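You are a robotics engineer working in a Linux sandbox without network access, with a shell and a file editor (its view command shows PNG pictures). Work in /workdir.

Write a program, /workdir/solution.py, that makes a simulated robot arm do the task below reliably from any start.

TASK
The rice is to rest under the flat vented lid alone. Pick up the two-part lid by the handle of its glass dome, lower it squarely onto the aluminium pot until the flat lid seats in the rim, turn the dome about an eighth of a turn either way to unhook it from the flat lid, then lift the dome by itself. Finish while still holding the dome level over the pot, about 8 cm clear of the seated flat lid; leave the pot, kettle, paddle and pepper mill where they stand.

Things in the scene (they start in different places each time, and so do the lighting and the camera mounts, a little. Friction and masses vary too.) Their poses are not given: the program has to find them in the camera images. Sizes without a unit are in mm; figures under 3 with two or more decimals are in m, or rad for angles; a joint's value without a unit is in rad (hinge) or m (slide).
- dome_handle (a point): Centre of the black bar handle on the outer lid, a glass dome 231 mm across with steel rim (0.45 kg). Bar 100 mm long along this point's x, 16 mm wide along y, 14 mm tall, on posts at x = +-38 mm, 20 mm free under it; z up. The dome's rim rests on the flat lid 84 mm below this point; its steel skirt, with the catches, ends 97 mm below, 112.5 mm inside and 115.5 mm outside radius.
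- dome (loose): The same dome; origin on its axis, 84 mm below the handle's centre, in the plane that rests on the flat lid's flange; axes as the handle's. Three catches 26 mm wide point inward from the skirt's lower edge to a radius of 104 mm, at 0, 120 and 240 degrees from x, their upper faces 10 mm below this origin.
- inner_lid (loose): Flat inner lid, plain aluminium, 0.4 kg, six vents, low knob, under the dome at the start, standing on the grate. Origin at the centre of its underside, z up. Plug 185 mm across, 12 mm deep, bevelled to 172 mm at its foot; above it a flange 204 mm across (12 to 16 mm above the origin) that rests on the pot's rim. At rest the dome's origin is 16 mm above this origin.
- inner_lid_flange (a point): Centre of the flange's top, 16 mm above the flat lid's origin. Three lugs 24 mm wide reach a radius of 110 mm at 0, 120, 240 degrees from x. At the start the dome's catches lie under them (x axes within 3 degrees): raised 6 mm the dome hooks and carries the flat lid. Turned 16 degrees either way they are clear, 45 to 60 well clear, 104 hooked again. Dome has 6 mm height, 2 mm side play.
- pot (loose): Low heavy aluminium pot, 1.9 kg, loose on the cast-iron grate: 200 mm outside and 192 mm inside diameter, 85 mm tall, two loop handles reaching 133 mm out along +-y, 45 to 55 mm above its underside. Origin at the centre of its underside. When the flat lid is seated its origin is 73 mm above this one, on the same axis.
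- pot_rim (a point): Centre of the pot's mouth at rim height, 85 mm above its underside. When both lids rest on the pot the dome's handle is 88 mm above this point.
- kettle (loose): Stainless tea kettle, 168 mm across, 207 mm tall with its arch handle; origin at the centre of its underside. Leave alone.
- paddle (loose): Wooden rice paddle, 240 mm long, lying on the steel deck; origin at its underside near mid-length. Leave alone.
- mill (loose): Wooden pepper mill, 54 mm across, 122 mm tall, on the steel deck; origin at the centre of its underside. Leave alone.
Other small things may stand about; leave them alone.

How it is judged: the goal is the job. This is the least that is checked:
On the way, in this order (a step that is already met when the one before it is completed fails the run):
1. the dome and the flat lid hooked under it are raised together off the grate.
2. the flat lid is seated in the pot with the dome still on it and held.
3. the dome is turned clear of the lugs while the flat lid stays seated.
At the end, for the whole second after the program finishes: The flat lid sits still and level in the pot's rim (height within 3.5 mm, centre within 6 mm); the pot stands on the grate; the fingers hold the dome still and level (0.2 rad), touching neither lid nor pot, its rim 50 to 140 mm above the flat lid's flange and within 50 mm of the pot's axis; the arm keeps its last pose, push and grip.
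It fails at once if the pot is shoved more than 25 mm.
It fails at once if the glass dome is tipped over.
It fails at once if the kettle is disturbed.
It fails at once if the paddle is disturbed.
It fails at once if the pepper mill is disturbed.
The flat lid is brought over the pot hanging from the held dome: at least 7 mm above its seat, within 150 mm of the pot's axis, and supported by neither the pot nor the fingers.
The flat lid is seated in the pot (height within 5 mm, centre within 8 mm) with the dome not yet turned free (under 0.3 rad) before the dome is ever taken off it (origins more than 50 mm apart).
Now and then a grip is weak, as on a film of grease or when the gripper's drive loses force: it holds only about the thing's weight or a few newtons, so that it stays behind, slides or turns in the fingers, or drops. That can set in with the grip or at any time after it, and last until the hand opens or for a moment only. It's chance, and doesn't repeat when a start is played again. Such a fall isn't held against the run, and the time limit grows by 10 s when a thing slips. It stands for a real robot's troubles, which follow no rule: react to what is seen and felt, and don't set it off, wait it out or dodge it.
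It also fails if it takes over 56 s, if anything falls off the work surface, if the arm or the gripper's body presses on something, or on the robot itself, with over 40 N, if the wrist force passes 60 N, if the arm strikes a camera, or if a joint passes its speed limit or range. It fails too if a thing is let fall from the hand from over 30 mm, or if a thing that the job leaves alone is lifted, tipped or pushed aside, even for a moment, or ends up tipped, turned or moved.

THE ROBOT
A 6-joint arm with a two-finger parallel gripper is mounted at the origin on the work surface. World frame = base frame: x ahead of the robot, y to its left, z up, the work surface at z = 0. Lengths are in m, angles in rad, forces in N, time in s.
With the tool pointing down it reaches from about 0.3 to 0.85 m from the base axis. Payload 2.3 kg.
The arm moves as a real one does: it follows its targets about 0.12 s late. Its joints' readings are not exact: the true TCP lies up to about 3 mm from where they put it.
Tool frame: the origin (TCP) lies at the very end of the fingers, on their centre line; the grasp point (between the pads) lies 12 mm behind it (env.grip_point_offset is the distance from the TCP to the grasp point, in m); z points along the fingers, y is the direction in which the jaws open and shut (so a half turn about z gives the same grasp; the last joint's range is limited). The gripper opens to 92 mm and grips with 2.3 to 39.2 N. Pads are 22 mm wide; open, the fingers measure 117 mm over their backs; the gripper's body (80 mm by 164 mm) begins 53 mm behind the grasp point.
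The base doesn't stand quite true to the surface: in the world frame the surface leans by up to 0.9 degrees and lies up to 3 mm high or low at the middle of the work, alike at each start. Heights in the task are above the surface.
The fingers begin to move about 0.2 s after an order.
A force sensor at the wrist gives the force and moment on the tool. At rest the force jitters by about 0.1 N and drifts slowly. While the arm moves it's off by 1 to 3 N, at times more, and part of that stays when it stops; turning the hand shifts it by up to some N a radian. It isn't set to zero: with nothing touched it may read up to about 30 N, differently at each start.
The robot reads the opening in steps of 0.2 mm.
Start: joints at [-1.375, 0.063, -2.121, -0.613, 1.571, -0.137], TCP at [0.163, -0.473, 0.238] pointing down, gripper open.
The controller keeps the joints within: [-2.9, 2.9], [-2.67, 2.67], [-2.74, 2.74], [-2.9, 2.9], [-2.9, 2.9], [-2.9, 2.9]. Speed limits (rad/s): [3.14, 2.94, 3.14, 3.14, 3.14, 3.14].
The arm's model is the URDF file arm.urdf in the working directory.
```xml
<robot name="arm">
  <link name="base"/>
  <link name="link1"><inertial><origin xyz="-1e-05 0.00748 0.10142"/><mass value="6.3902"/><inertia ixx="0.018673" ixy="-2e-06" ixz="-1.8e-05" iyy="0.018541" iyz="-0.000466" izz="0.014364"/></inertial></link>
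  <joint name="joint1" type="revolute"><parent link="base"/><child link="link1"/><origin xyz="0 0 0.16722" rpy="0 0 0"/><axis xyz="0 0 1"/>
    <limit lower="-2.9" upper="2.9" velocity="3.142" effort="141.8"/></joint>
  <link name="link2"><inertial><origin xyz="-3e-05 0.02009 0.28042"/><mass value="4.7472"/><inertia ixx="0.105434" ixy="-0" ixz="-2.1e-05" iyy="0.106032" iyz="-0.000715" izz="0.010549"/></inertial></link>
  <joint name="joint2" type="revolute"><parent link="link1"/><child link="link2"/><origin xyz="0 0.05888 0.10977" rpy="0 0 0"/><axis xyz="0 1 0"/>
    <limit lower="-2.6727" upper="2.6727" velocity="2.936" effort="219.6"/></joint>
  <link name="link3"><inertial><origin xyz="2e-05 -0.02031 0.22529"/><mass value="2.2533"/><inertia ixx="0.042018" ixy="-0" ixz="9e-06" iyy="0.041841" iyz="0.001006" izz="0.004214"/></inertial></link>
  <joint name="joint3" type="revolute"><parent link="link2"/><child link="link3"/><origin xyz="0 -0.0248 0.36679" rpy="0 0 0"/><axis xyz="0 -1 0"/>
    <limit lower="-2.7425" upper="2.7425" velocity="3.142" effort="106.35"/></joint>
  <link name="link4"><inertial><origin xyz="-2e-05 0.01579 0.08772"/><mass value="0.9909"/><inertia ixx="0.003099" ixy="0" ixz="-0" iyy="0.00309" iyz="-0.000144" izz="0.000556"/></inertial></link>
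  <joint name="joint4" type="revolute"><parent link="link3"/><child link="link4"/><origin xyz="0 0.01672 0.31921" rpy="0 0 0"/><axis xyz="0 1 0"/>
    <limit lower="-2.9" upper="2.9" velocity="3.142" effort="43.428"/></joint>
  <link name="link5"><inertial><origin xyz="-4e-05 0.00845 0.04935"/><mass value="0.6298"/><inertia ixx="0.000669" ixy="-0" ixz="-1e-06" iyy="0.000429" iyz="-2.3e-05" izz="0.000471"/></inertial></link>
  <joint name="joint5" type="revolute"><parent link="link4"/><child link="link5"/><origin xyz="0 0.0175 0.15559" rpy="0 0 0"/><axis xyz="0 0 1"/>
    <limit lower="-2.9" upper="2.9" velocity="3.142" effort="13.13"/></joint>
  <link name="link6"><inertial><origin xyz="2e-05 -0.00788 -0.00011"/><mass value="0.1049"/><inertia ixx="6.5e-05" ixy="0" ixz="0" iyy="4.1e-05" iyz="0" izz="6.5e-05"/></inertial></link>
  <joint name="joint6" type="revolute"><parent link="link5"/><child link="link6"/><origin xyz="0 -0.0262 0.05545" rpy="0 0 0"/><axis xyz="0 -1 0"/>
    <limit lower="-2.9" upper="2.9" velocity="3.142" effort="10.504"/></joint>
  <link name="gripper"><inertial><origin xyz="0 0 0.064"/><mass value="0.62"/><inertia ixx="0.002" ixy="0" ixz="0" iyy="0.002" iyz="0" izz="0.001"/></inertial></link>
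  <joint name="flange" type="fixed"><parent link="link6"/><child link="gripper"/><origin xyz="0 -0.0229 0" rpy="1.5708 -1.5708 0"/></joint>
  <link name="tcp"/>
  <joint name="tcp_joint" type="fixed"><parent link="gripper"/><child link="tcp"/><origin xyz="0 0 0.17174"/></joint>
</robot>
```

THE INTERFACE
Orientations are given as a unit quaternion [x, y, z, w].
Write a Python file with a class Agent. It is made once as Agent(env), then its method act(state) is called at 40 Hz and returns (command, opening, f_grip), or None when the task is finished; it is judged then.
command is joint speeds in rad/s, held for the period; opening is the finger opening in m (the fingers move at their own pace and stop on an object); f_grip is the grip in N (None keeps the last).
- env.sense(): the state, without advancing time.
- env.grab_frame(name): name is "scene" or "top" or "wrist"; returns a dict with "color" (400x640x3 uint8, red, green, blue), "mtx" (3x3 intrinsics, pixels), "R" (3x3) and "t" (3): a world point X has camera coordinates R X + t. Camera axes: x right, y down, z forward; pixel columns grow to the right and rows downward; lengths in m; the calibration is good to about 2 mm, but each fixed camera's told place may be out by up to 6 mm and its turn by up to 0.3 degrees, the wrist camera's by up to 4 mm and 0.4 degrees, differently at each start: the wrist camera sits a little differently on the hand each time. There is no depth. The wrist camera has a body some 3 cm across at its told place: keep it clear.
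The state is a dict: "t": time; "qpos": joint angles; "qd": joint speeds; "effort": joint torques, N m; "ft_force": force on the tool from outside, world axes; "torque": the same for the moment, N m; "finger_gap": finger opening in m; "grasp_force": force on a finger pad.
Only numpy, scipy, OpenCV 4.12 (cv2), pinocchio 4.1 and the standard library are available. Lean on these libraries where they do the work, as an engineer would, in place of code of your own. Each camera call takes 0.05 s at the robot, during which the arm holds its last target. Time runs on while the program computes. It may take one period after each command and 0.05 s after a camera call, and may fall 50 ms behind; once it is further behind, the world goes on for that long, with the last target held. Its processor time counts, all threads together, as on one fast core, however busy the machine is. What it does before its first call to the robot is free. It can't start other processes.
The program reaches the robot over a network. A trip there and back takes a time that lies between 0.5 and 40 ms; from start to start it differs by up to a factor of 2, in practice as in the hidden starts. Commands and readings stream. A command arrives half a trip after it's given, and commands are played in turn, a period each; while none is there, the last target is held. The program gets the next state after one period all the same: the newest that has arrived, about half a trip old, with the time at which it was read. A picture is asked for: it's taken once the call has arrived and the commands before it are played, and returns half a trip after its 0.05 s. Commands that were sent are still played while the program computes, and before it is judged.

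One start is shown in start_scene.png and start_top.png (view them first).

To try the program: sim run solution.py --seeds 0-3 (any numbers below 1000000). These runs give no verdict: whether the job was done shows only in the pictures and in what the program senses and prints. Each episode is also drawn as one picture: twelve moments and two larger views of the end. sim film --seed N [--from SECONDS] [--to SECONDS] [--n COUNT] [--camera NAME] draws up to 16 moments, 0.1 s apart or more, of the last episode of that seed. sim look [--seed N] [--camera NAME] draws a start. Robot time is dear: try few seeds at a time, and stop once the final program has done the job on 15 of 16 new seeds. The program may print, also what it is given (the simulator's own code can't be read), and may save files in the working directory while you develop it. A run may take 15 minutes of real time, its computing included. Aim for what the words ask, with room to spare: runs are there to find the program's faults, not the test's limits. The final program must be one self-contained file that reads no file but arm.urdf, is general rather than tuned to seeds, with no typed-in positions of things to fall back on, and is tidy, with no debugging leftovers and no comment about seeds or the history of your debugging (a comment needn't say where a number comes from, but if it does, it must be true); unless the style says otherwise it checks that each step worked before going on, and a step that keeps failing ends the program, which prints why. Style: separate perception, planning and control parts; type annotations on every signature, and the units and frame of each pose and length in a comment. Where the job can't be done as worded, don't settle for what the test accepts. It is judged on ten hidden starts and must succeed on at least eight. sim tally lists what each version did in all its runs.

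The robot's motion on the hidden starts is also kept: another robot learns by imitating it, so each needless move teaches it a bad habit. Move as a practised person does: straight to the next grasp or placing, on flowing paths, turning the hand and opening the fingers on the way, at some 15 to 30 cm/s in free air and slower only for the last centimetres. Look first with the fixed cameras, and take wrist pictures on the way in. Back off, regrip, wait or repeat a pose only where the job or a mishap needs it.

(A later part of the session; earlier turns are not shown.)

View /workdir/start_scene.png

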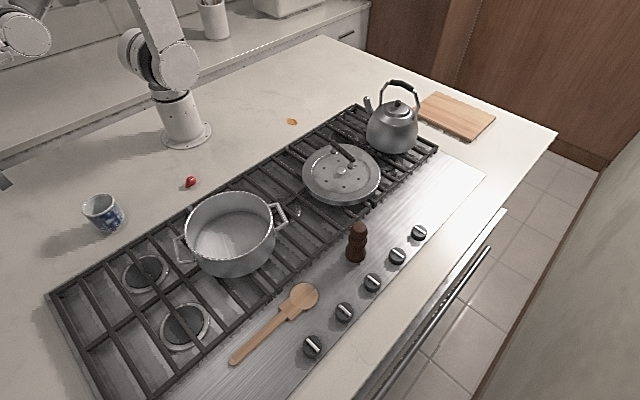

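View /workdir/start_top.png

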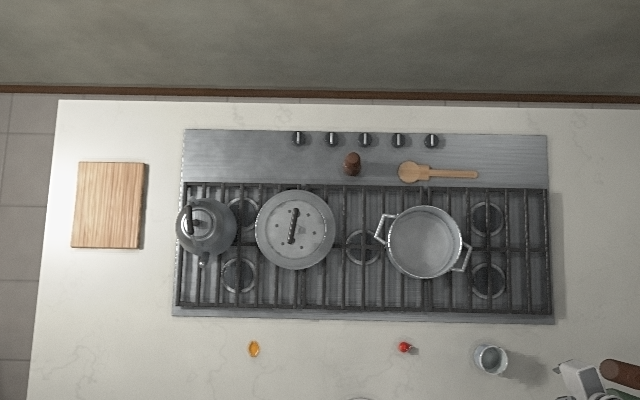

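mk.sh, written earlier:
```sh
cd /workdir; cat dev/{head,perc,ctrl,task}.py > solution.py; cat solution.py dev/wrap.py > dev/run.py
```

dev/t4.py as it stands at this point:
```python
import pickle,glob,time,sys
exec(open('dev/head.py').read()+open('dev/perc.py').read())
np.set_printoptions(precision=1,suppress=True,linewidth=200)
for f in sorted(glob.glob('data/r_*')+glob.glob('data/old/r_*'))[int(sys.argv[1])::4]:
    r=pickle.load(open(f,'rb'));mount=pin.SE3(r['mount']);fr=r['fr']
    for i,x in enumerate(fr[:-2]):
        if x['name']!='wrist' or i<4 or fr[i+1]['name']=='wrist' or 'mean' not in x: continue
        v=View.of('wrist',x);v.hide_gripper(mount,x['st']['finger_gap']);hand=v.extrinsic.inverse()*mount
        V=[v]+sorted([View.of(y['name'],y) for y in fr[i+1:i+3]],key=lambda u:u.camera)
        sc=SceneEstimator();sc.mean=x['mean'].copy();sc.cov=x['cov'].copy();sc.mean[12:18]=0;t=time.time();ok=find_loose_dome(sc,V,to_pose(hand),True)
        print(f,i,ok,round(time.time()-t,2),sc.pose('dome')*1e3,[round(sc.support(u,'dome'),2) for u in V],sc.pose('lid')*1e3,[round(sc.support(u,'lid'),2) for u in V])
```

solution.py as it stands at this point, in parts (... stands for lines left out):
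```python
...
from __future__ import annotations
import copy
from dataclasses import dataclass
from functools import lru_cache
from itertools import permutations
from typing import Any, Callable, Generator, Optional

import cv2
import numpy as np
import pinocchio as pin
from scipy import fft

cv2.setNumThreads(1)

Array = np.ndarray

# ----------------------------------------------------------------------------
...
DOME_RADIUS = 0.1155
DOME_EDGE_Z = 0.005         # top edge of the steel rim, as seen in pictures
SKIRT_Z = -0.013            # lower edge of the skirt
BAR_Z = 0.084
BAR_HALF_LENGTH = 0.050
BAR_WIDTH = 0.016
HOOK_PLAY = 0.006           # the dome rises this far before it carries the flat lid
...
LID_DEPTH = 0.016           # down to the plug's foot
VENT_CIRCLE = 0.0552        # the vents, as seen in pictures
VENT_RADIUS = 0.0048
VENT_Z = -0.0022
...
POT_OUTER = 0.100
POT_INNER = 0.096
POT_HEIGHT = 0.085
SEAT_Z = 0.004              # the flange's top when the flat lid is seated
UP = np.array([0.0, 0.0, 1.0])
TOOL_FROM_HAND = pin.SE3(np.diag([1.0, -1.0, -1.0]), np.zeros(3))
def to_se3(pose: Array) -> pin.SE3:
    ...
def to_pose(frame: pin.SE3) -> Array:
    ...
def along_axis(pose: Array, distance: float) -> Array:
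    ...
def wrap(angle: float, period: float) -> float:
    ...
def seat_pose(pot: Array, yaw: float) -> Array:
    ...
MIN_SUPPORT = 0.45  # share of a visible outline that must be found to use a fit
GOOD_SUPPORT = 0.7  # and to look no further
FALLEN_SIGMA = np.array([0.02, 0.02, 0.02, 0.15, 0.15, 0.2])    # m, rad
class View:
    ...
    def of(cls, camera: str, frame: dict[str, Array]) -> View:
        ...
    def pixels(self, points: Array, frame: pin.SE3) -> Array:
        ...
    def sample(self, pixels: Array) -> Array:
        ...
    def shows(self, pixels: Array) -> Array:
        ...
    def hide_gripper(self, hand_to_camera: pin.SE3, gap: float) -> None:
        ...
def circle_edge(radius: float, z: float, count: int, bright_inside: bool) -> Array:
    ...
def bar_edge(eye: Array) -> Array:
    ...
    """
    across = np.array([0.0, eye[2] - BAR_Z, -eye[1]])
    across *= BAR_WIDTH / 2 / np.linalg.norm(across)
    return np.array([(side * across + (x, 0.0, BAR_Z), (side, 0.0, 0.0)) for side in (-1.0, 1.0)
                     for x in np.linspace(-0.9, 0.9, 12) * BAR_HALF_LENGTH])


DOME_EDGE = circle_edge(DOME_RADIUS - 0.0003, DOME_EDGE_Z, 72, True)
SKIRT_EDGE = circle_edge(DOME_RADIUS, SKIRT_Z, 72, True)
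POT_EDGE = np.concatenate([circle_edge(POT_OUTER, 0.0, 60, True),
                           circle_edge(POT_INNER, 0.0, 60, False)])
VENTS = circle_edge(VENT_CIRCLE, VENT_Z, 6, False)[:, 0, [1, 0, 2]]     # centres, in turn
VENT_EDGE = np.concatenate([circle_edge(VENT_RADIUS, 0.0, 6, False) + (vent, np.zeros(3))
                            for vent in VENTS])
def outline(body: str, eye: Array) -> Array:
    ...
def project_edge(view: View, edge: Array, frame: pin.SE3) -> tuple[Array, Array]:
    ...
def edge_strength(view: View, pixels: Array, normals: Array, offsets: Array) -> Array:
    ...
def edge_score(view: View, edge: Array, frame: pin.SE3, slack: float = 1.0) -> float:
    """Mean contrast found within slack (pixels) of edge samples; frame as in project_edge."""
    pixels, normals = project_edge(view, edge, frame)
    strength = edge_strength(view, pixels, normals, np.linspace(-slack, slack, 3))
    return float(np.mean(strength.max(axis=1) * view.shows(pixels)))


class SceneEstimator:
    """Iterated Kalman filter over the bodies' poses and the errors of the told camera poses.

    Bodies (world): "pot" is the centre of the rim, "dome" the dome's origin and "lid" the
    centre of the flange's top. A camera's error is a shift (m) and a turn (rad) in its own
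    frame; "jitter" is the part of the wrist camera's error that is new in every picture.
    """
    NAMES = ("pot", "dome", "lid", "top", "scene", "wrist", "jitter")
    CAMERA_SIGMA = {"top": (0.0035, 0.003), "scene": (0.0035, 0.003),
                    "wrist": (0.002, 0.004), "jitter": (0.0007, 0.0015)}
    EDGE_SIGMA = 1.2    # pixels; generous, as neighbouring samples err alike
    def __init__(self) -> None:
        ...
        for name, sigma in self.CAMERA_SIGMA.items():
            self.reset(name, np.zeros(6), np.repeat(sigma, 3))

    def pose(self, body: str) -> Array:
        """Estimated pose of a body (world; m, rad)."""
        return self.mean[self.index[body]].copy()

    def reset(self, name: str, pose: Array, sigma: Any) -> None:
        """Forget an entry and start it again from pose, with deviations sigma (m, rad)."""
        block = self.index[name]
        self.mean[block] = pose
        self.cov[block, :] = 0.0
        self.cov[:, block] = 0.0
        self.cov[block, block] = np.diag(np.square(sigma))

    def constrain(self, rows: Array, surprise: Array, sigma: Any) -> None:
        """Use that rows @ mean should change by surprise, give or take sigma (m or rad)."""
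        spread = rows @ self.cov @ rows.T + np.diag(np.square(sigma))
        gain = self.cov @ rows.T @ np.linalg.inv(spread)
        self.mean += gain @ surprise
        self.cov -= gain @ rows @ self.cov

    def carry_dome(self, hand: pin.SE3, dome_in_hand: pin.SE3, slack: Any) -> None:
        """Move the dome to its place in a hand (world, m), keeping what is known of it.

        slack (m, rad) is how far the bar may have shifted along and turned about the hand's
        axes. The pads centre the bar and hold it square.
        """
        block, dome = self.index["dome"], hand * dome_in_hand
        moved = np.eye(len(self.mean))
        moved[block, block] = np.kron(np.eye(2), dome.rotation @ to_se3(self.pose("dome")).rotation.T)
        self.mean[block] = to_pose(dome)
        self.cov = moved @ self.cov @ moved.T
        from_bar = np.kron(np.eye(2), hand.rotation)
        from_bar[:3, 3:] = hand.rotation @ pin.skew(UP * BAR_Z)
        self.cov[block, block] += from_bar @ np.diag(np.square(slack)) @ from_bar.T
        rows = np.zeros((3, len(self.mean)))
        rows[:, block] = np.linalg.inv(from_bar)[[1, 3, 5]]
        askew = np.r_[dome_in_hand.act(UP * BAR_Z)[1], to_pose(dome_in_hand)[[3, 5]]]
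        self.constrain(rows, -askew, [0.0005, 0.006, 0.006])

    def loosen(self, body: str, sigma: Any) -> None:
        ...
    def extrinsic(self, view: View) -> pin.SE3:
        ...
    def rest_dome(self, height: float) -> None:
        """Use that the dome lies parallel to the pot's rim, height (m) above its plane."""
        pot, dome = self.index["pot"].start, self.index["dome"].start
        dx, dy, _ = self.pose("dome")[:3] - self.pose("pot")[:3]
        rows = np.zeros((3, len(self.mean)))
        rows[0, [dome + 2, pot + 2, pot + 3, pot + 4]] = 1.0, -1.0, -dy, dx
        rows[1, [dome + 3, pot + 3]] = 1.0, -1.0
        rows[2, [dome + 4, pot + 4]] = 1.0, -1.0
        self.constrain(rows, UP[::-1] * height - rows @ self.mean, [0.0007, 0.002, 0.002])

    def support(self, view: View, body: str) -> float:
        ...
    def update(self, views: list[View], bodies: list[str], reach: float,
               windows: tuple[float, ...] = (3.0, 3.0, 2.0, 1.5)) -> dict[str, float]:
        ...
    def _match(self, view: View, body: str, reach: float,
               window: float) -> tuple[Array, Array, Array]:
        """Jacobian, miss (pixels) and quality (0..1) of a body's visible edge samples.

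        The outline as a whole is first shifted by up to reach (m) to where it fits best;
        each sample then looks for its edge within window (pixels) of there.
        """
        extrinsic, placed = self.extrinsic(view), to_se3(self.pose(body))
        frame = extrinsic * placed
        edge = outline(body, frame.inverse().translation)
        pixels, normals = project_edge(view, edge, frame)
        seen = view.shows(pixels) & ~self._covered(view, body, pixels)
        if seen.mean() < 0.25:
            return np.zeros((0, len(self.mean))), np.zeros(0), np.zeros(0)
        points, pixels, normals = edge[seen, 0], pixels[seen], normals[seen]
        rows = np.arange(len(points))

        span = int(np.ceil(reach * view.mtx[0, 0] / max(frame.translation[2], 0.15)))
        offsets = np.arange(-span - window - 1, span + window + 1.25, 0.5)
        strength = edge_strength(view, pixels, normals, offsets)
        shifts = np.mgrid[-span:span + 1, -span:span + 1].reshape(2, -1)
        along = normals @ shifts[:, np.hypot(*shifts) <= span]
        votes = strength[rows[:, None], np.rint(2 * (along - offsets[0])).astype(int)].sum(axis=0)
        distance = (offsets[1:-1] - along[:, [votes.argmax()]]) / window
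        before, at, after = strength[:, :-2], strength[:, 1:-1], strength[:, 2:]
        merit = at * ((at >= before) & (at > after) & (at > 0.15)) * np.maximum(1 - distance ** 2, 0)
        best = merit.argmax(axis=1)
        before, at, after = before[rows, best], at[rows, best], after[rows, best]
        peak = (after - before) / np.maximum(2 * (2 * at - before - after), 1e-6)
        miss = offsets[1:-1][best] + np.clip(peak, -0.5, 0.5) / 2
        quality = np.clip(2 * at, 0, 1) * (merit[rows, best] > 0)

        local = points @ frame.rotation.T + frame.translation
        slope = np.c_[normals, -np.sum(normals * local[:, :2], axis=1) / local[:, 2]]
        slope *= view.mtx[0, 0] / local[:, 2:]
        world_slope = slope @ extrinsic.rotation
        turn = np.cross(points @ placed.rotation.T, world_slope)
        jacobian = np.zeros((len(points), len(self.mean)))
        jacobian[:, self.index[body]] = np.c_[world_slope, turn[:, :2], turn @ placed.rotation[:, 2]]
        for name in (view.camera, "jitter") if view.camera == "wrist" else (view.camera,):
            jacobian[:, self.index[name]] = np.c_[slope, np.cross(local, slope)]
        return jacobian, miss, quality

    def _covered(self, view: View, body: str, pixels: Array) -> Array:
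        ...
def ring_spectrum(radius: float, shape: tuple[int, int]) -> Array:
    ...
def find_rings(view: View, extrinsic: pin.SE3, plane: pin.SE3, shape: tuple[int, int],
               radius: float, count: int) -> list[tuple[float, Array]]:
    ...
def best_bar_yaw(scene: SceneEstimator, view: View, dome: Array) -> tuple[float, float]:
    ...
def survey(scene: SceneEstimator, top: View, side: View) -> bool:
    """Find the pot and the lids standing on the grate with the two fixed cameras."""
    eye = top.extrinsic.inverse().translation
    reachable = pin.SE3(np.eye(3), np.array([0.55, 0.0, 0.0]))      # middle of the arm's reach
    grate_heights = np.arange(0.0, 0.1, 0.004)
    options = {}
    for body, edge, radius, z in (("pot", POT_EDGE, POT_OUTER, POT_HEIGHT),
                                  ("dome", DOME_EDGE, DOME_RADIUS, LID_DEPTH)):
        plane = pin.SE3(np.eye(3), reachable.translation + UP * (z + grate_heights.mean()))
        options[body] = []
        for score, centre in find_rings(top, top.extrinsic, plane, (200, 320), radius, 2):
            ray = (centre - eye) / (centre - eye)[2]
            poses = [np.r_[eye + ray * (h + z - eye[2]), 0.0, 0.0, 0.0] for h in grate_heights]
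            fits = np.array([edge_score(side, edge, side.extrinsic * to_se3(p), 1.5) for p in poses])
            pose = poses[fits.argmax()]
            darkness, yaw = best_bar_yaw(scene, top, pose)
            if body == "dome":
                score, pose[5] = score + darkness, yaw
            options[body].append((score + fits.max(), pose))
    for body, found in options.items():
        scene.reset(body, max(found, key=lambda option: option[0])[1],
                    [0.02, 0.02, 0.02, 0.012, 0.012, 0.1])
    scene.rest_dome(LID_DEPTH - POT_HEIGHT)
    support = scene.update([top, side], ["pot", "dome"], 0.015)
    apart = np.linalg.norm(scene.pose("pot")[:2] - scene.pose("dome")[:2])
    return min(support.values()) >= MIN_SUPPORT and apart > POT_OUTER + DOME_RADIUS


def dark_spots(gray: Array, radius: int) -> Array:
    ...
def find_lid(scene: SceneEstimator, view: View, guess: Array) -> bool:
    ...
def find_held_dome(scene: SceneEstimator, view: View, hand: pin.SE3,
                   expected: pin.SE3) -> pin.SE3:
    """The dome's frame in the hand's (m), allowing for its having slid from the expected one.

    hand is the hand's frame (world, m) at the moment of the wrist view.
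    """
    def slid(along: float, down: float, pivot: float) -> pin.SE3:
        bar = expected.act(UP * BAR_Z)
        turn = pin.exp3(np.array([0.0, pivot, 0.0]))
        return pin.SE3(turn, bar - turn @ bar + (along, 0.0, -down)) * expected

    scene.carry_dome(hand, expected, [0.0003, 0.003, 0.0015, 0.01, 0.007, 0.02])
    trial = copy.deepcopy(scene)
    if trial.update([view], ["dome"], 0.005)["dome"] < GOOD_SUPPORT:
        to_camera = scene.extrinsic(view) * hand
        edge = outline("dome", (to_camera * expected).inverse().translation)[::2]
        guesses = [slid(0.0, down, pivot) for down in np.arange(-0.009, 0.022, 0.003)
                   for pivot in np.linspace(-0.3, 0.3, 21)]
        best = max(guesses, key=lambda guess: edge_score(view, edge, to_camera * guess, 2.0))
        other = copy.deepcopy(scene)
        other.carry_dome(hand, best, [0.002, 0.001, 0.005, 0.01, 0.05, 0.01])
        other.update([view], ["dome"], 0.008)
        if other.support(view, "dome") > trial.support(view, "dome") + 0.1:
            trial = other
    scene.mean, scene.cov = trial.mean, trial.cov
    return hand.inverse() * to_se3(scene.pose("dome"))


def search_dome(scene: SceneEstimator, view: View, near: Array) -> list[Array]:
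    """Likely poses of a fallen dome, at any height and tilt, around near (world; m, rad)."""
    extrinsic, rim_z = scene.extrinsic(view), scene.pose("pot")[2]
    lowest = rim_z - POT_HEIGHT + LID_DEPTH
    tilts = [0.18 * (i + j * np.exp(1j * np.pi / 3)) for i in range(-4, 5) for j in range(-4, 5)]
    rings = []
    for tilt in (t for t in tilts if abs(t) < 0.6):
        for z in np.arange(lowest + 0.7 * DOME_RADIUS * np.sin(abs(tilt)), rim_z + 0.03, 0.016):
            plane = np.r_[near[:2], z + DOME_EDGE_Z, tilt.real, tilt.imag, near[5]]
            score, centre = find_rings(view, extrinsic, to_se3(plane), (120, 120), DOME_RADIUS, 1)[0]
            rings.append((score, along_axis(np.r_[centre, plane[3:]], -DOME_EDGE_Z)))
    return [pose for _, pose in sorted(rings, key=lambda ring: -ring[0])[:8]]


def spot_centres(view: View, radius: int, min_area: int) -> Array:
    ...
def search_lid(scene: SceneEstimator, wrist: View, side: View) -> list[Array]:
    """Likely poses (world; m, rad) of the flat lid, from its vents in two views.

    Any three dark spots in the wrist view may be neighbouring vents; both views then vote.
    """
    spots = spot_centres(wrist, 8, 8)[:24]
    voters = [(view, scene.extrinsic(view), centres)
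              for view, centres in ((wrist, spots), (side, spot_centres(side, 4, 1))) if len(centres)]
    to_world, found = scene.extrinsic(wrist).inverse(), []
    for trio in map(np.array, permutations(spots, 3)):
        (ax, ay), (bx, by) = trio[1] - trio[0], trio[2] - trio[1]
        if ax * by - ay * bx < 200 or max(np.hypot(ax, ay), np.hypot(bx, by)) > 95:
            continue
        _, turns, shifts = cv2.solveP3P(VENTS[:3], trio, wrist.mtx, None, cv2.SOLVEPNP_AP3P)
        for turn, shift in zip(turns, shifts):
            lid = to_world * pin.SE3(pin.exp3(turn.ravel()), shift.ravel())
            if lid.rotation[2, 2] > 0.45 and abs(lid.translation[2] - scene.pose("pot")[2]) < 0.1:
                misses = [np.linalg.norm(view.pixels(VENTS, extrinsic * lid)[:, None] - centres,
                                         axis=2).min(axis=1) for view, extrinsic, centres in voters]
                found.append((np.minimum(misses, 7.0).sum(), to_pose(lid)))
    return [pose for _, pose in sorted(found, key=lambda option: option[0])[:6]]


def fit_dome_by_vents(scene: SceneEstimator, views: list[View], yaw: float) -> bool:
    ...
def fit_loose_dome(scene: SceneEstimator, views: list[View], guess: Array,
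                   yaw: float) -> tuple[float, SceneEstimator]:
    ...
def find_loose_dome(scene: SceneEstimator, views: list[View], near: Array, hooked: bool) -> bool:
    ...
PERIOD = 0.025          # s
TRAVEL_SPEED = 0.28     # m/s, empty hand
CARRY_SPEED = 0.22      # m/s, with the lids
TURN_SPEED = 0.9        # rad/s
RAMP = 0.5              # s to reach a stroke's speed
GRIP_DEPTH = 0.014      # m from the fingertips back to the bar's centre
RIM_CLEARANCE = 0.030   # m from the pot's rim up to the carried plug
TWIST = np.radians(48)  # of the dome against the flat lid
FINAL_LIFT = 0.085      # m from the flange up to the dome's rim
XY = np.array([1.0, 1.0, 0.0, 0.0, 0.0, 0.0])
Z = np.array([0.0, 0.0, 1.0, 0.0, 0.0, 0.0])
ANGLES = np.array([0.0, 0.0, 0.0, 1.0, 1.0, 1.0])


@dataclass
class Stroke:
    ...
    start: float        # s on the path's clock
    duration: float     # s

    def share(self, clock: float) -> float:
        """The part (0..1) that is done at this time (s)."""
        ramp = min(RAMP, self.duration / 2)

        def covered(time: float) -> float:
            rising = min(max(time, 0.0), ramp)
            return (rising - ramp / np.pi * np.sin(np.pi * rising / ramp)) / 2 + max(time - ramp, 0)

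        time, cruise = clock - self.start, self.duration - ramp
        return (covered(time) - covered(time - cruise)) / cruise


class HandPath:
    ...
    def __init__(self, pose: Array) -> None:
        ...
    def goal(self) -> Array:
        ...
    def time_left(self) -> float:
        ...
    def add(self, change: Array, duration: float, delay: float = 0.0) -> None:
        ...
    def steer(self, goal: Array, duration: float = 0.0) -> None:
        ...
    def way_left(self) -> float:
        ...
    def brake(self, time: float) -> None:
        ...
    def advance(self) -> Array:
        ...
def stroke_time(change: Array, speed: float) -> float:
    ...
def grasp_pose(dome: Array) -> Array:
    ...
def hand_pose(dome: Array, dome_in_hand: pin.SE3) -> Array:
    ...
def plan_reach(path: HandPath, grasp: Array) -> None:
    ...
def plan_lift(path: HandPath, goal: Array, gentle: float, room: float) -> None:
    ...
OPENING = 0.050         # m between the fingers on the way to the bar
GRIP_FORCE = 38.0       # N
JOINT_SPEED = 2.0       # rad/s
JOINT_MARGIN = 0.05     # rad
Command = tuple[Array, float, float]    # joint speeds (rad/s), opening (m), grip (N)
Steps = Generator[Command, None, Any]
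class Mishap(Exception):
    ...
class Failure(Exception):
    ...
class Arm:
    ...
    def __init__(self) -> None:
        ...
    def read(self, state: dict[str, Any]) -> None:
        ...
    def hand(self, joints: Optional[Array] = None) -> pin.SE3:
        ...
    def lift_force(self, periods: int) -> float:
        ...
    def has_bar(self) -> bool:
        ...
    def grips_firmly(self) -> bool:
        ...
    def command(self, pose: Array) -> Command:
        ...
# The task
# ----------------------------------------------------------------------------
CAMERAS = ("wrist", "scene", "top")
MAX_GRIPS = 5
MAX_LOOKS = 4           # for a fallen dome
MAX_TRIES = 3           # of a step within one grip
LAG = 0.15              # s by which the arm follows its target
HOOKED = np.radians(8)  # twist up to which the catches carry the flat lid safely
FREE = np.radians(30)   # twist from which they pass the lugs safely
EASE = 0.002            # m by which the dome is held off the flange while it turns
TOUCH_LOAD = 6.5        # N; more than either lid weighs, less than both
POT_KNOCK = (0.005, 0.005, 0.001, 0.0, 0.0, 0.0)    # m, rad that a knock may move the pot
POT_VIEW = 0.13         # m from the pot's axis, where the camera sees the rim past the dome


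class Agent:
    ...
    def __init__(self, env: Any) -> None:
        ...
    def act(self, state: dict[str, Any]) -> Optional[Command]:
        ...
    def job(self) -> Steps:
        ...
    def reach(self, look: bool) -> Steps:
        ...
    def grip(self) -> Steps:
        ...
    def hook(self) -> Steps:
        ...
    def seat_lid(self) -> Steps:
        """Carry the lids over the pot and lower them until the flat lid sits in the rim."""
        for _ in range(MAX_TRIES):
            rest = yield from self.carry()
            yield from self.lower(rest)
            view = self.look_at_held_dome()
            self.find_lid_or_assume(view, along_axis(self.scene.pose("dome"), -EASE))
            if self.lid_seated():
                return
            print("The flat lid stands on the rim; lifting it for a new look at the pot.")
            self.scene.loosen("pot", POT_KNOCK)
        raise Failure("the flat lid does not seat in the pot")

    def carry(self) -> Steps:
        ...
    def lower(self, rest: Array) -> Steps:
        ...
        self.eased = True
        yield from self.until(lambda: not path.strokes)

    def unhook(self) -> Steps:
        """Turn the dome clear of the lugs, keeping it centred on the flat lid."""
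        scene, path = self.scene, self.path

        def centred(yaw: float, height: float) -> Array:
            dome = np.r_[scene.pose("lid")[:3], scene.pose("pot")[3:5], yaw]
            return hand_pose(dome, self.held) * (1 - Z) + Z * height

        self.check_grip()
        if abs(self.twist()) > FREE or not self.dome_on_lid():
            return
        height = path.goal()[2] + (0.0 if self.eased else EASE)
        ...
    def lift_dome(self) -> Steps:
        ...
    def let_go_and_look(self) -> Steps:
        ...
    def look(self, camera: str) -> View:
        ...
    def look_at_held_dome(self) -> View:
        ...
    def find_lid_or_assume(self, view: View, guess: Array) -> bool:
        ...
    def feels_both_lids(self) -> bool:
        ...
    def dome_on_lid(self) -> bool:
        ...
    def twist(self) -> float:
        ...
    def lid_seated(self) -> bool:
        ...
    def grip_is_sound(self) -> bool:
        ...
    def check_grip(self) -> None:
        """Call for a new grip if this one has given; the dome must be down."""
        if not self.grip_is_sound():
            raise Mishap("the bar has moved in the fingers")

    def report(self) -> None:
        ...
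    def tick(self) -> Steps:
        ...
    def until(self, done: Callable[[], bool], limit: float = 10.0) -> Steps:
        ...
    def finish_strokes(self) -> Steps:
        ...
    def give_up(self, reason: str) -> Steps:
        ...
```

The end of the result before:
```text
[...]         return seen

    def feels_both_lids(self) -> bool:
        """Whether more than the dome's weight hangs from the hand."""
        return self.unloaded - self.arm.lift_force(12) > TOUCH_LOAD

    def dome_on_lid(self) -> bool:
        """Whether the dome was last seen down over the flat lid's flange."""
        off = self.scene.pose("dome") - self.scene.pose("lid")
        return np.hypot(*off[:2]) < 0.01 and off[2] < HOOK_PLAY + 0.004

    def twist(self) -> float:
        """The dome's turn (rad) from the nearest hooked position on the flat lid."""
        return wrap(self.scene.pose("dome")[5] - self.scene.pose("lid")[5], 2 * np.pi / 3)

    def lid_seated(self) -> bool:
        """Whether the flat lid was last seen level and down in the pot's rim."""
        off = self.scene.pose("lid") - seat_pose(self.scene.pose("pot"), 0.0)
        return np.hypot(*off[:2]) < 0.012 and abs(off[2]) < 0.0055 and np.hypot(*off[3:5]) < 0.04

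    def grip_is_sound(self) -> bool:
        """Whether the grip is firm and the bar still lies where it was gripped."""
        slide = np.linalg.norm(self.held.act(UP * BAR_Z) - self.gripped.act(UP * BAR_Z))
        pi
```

```bash
cd /workdir; python - <<'E'
def rep(s,a,b):
    assert s.count(a)==1,a
    return s.replace(a,b)
s=open('dev/perc.py').read()
s=rep(s,'''        moved = np.eye(len(self.mean))
        moved[block, block] = np.kron(np.eye(2), dome.rotation @ to_se3(self.pose("dome")).rotation.T)
''','''        turn = dome.rotation @ to_se3(self.pose("dome")).rotation.T
        moved = np.eye(len(self.mean))
        moved[block, block] = np.kron(np.eye(2), turn)
''')
s=rep(s,'''        self.constrain(rows, UP[::-1] * height - rows @ self.mean, [0.0007, 0.002, 0.002])''','''        wanted = np.array([height, 0.0, 0.0])
        self.constrain(rows, wanted - rows @ self.mean, [0.0007, 0.002, 0.002])''')
s=rep(s,'''        merit = at * ((at >= before) & (at > after) & (at > 0.15)) * np.maximum(1 - distance ** 2, 0)
''','''        is_peak = (at >= before) & (at > after) & (at > 0.15)
        merit = at * is_peak * np.maximum(1 - distance ** 2, 0)
''')
s=rep(s,'''        jacobian[:, self.index[body]] = np.c_[world_slope, turn[:, :2], turn @ placed.rotation[:, 2]]
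''','''        spin = turn @ placed.rotation[:, 2]
        jacobian[:, self.index[body]] = np.c_[world_slope, turn[:, :2], spin]
''')
s=rep(s,"fits = np.array([edge_score(side, edge, side.extrinsic * to_se3(p), 1.5) for p in poses])","fits = np.array([edge_score(side, edge, side.extrinsic * to_se3(pose), 1.5)\n                             for pose in poses])")
s=rep(s,"score, centre = find_rings(view, extrinsic, to_se3(plane), (120, 120), DOME_RADIUS, 1)[0]","[(score, centre)] = find_rings(view, extrinsic, to_se3(plane), (120, 120),\n                                           DOME_RADIUS, 1)")
s=rep(s,'''    voters = [(view, scene.extrinsic(view), centres)
              for view, centres in ((wrist, spots), (side, spot_centres(side, 4, 1))) if len(centres)]
''','''    seen = ((wrist, spots), (side, spot_centres(side, 4, 1)))
    voters = [(view, scene.extrinsic(view), centres) for view, centres in seen if len(centres)]
''')
s=rep(s,"# middle of the arm's reach","# mid-reach; world, m")
s=rep(s,"    grate_heights = np.arange(0.0, 0.1, 0.004)\n","    grate_heights = np.arange(0.0, 0.1, 0.004)                      # tried in turn; world, m\n")
s=rep(s,'''"jitter": (0.0007, 0.0015)}''','''"jitter": (0.0007, 0.0015)}    # m, rad''')
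s=rep(s,"DOME_EDGE = circle_edge(","# Outlines, each in its own body's frame, m.\nDOME_EDGE = circle_edge(")
s=rep(s,"    def slid(along: float, down: float, pivot: float) -> pin.SE3:\n","    def slid(down: float, pivot: float) -> pin.SE3:\n        \"\"\"The expected frame with the bar slid down (m) and pivoted (rad) in the pads.\"\"\"\n")
s=rep(s,"bar - turn @ bar + (along, 0.0, -down))","bar - turn @ bar - UP * down)")
s=rep(s,"slid(0.0, down, pivot)","slid(down, pivot)")
s=s.replace("sigma: Any","sigma: ArrayLike").replace("slack: Any","slack: ArrayLike")
open('dev/perc.py','w').write(s)
s=open('dev/head.py').read()
s=rep(s,"from scipy import fft","from numpy.typing import ArrayLike\nfrom scipy import fft")
open('dev/head.py','w').write(s)
s=open('dev/ctrl.py').read()
s=rep(s,"XY = np.array","# Masks that pick parts of a pose.\nXY = np.array")
s=rep(s,"# of the dome against the flat lid","# rad, of the dome against the flat lid")
s=rep(s,"        def covered(time: float) -> float:\n","        def covered(time: float) -> float:\n            \"\"\"Way made in time (s) by ramping up to unit speed and keeping it.\"\"\"\n")
open('dev/ctrl.py','w').write(s)
s=open('dev/task.py').read()
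s=rep(s,"the bar has moved in the fingers","the grip has weakened or the bar has moved in it")
s=rep(s,"# twist up to which","# rad of twist up to which")
s=rep(s,"# twist from which","# rad of twist from which")
s=rep(s,"        def centred(yaw: float, height: float) -> Array:\n","        def centred(yaw: float, height: float) -> Array:\n            \"\"\"Hand pose at a height that centres the dome at a yaw (all world; m, rad).\"\"\"\n")
s=rep(s,"""            if self.lid_seated():
                return
            print("The flat lid stands on the rim; lifting it for a new look at the pot.")""","""            if self.lid_seated():
                return
            print("The flat lid has not gone down into the rim.")""")
open('dev/task.py','w').write(s)
E
bash dev/mk.sh; awk 'length>100{print FNR": "length}' solution.py; python - <<'E'
import ast
t=ast.parse(open('/workdir/solution.py').read())
names={n.id for n in ast.walk(t) if isinstance(n,ast.Name) and isinstance(n.ctx,ast.Load)}|{n.attr for n in ast.walk(t) if isinstance(n,ast.Attribute)}
for n in ast.walk(t):
    if isinstance(n,ast.FunctionDef):
        if n.returns is None or any(a.annotation is None and a.arg not in('self','cls') for a in n.args.args): print('annot',n.name)
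        if n.name not in names and not n.name.startswith('__'): print('unused',n.name)
for n in t.body:
    if isinstance(n,ast.Assign) and n.targets[0].id not in names: print('unused',n.targets[0].id)
E
sim run solution.py --seeds 100-107
```

```text
seed 100: ran (12.56 s)
  peaks (forces smoothed over 0.04 s; joint_speed as a share of its limit): {'wrist_N': 9.81, 'joint_speed': 0.29}
  printed:
    Done at 11.2 s: flat lid 3.5 mm beside and -0.9 mm above its seat, dome turned 48 degrees and held 85 mm above it.
seed 101: ran (13.19 s)
  peaks (forces smoothed over 0.04 s; joint_speed as a share of its limit): {'wrist_N': 9.8, 'joint_speed': 0.29}
  printed:
    Done at 11.9 s: flat lid 2.0 mm beside and +1.4 mm above its seat, dome turned 48 degrees and held 86 mm above it.
seed 102: ran (12.45 s)
  peaks (forces smoothed over 0.04 s; joint_speed as a share of its limit): {'wrist_N': 9.41, 'joint_speed': 0.29}
  printed:
    Done at 11.1 s: flat lid 1.3 mm beside and -1.1 mm above its seat, dome turned 48 degrees and held 84 mm above it.
seed 103: ran (13.12 s)
  peaks (forces smoothed over 0.04 s; joint_speed as a share of its limit): {'wrist_N': 8.61, 'joint_speed': 0.29}
  printed:
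    Done at 11.8 s: flat lid 2.3 mm beside and +1.8 mm above its seat, dome turned 48 degrees and held 85 mm above it.
seed 104: ran (12.28 s)
  peaks (forces smoothed over 0.04 s; joint_speed as a share of its limit): {'wrist_N': 9.59, 'joint_speed': 0.29}
  printed:
    Done at 11.0 s: flat lid 3.0 mm beside and +0.6 mm above its seat, dome turned 48 degrees and held 86 mm above it.
seed 105: ran (12.57 s)
  peaks (forces smoothed over 0.04 s; joint_speed as a share of its limit): {'wrist_N': 8.59, 'joint_speed': 0.29}
  printed:
    Done at 11.3 s: flat lid 1.9 mm beside and -1.3 mm above its seat, dome turned 48 degrees and held 85 mm above it.
seed 106: ran (12.97 s)
  peaks (forces smoothed over 0.04 s; joint_speed as a share of its limit): {'wrist_N': 8.06, 'joint_speed': 0.28}
  printed:
    Done at 11.7 s: flat lid 1.5 mm beside and +2.4 mm above its seat, dome turned 48 degrees and held 86 mm above it.
seed 107: ran (16.14 s)
  peaks (forces smoothed over 0.04 s; joint_speed as a share of its limit): {'wrist_N': 9.72, 'joint_speed': 0.29}
  printed:
    At 4.6 s the dome has slipped out of the fingers.
    Done at 14.8 s: flat lid 1.8 mm beside and -0.9 mm above its seat, dome turned 48 degrees and held 83 mm above it.
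seed 100 drawn, picture: /workdir/pics/film_52_100.png
seed 101 drawn, picture: /workdir/pics/film_52_101.png
seed 102 drawn, picture: /workdir/pics/film_52_102.png
seed 103 drawn, picture: /workdir/pics/film_52_103.png
seed 104 drawn, picture: /workdir/pics/film_52_104.png
seed 105 drawn, picture: /workdir/pics/film_52_105.png
seed 106 drawn, picture: /workdir/pics/film_52_106.png
seed 107 drawn, picture: /workdir/pics/film_52_107.png
8 run
```

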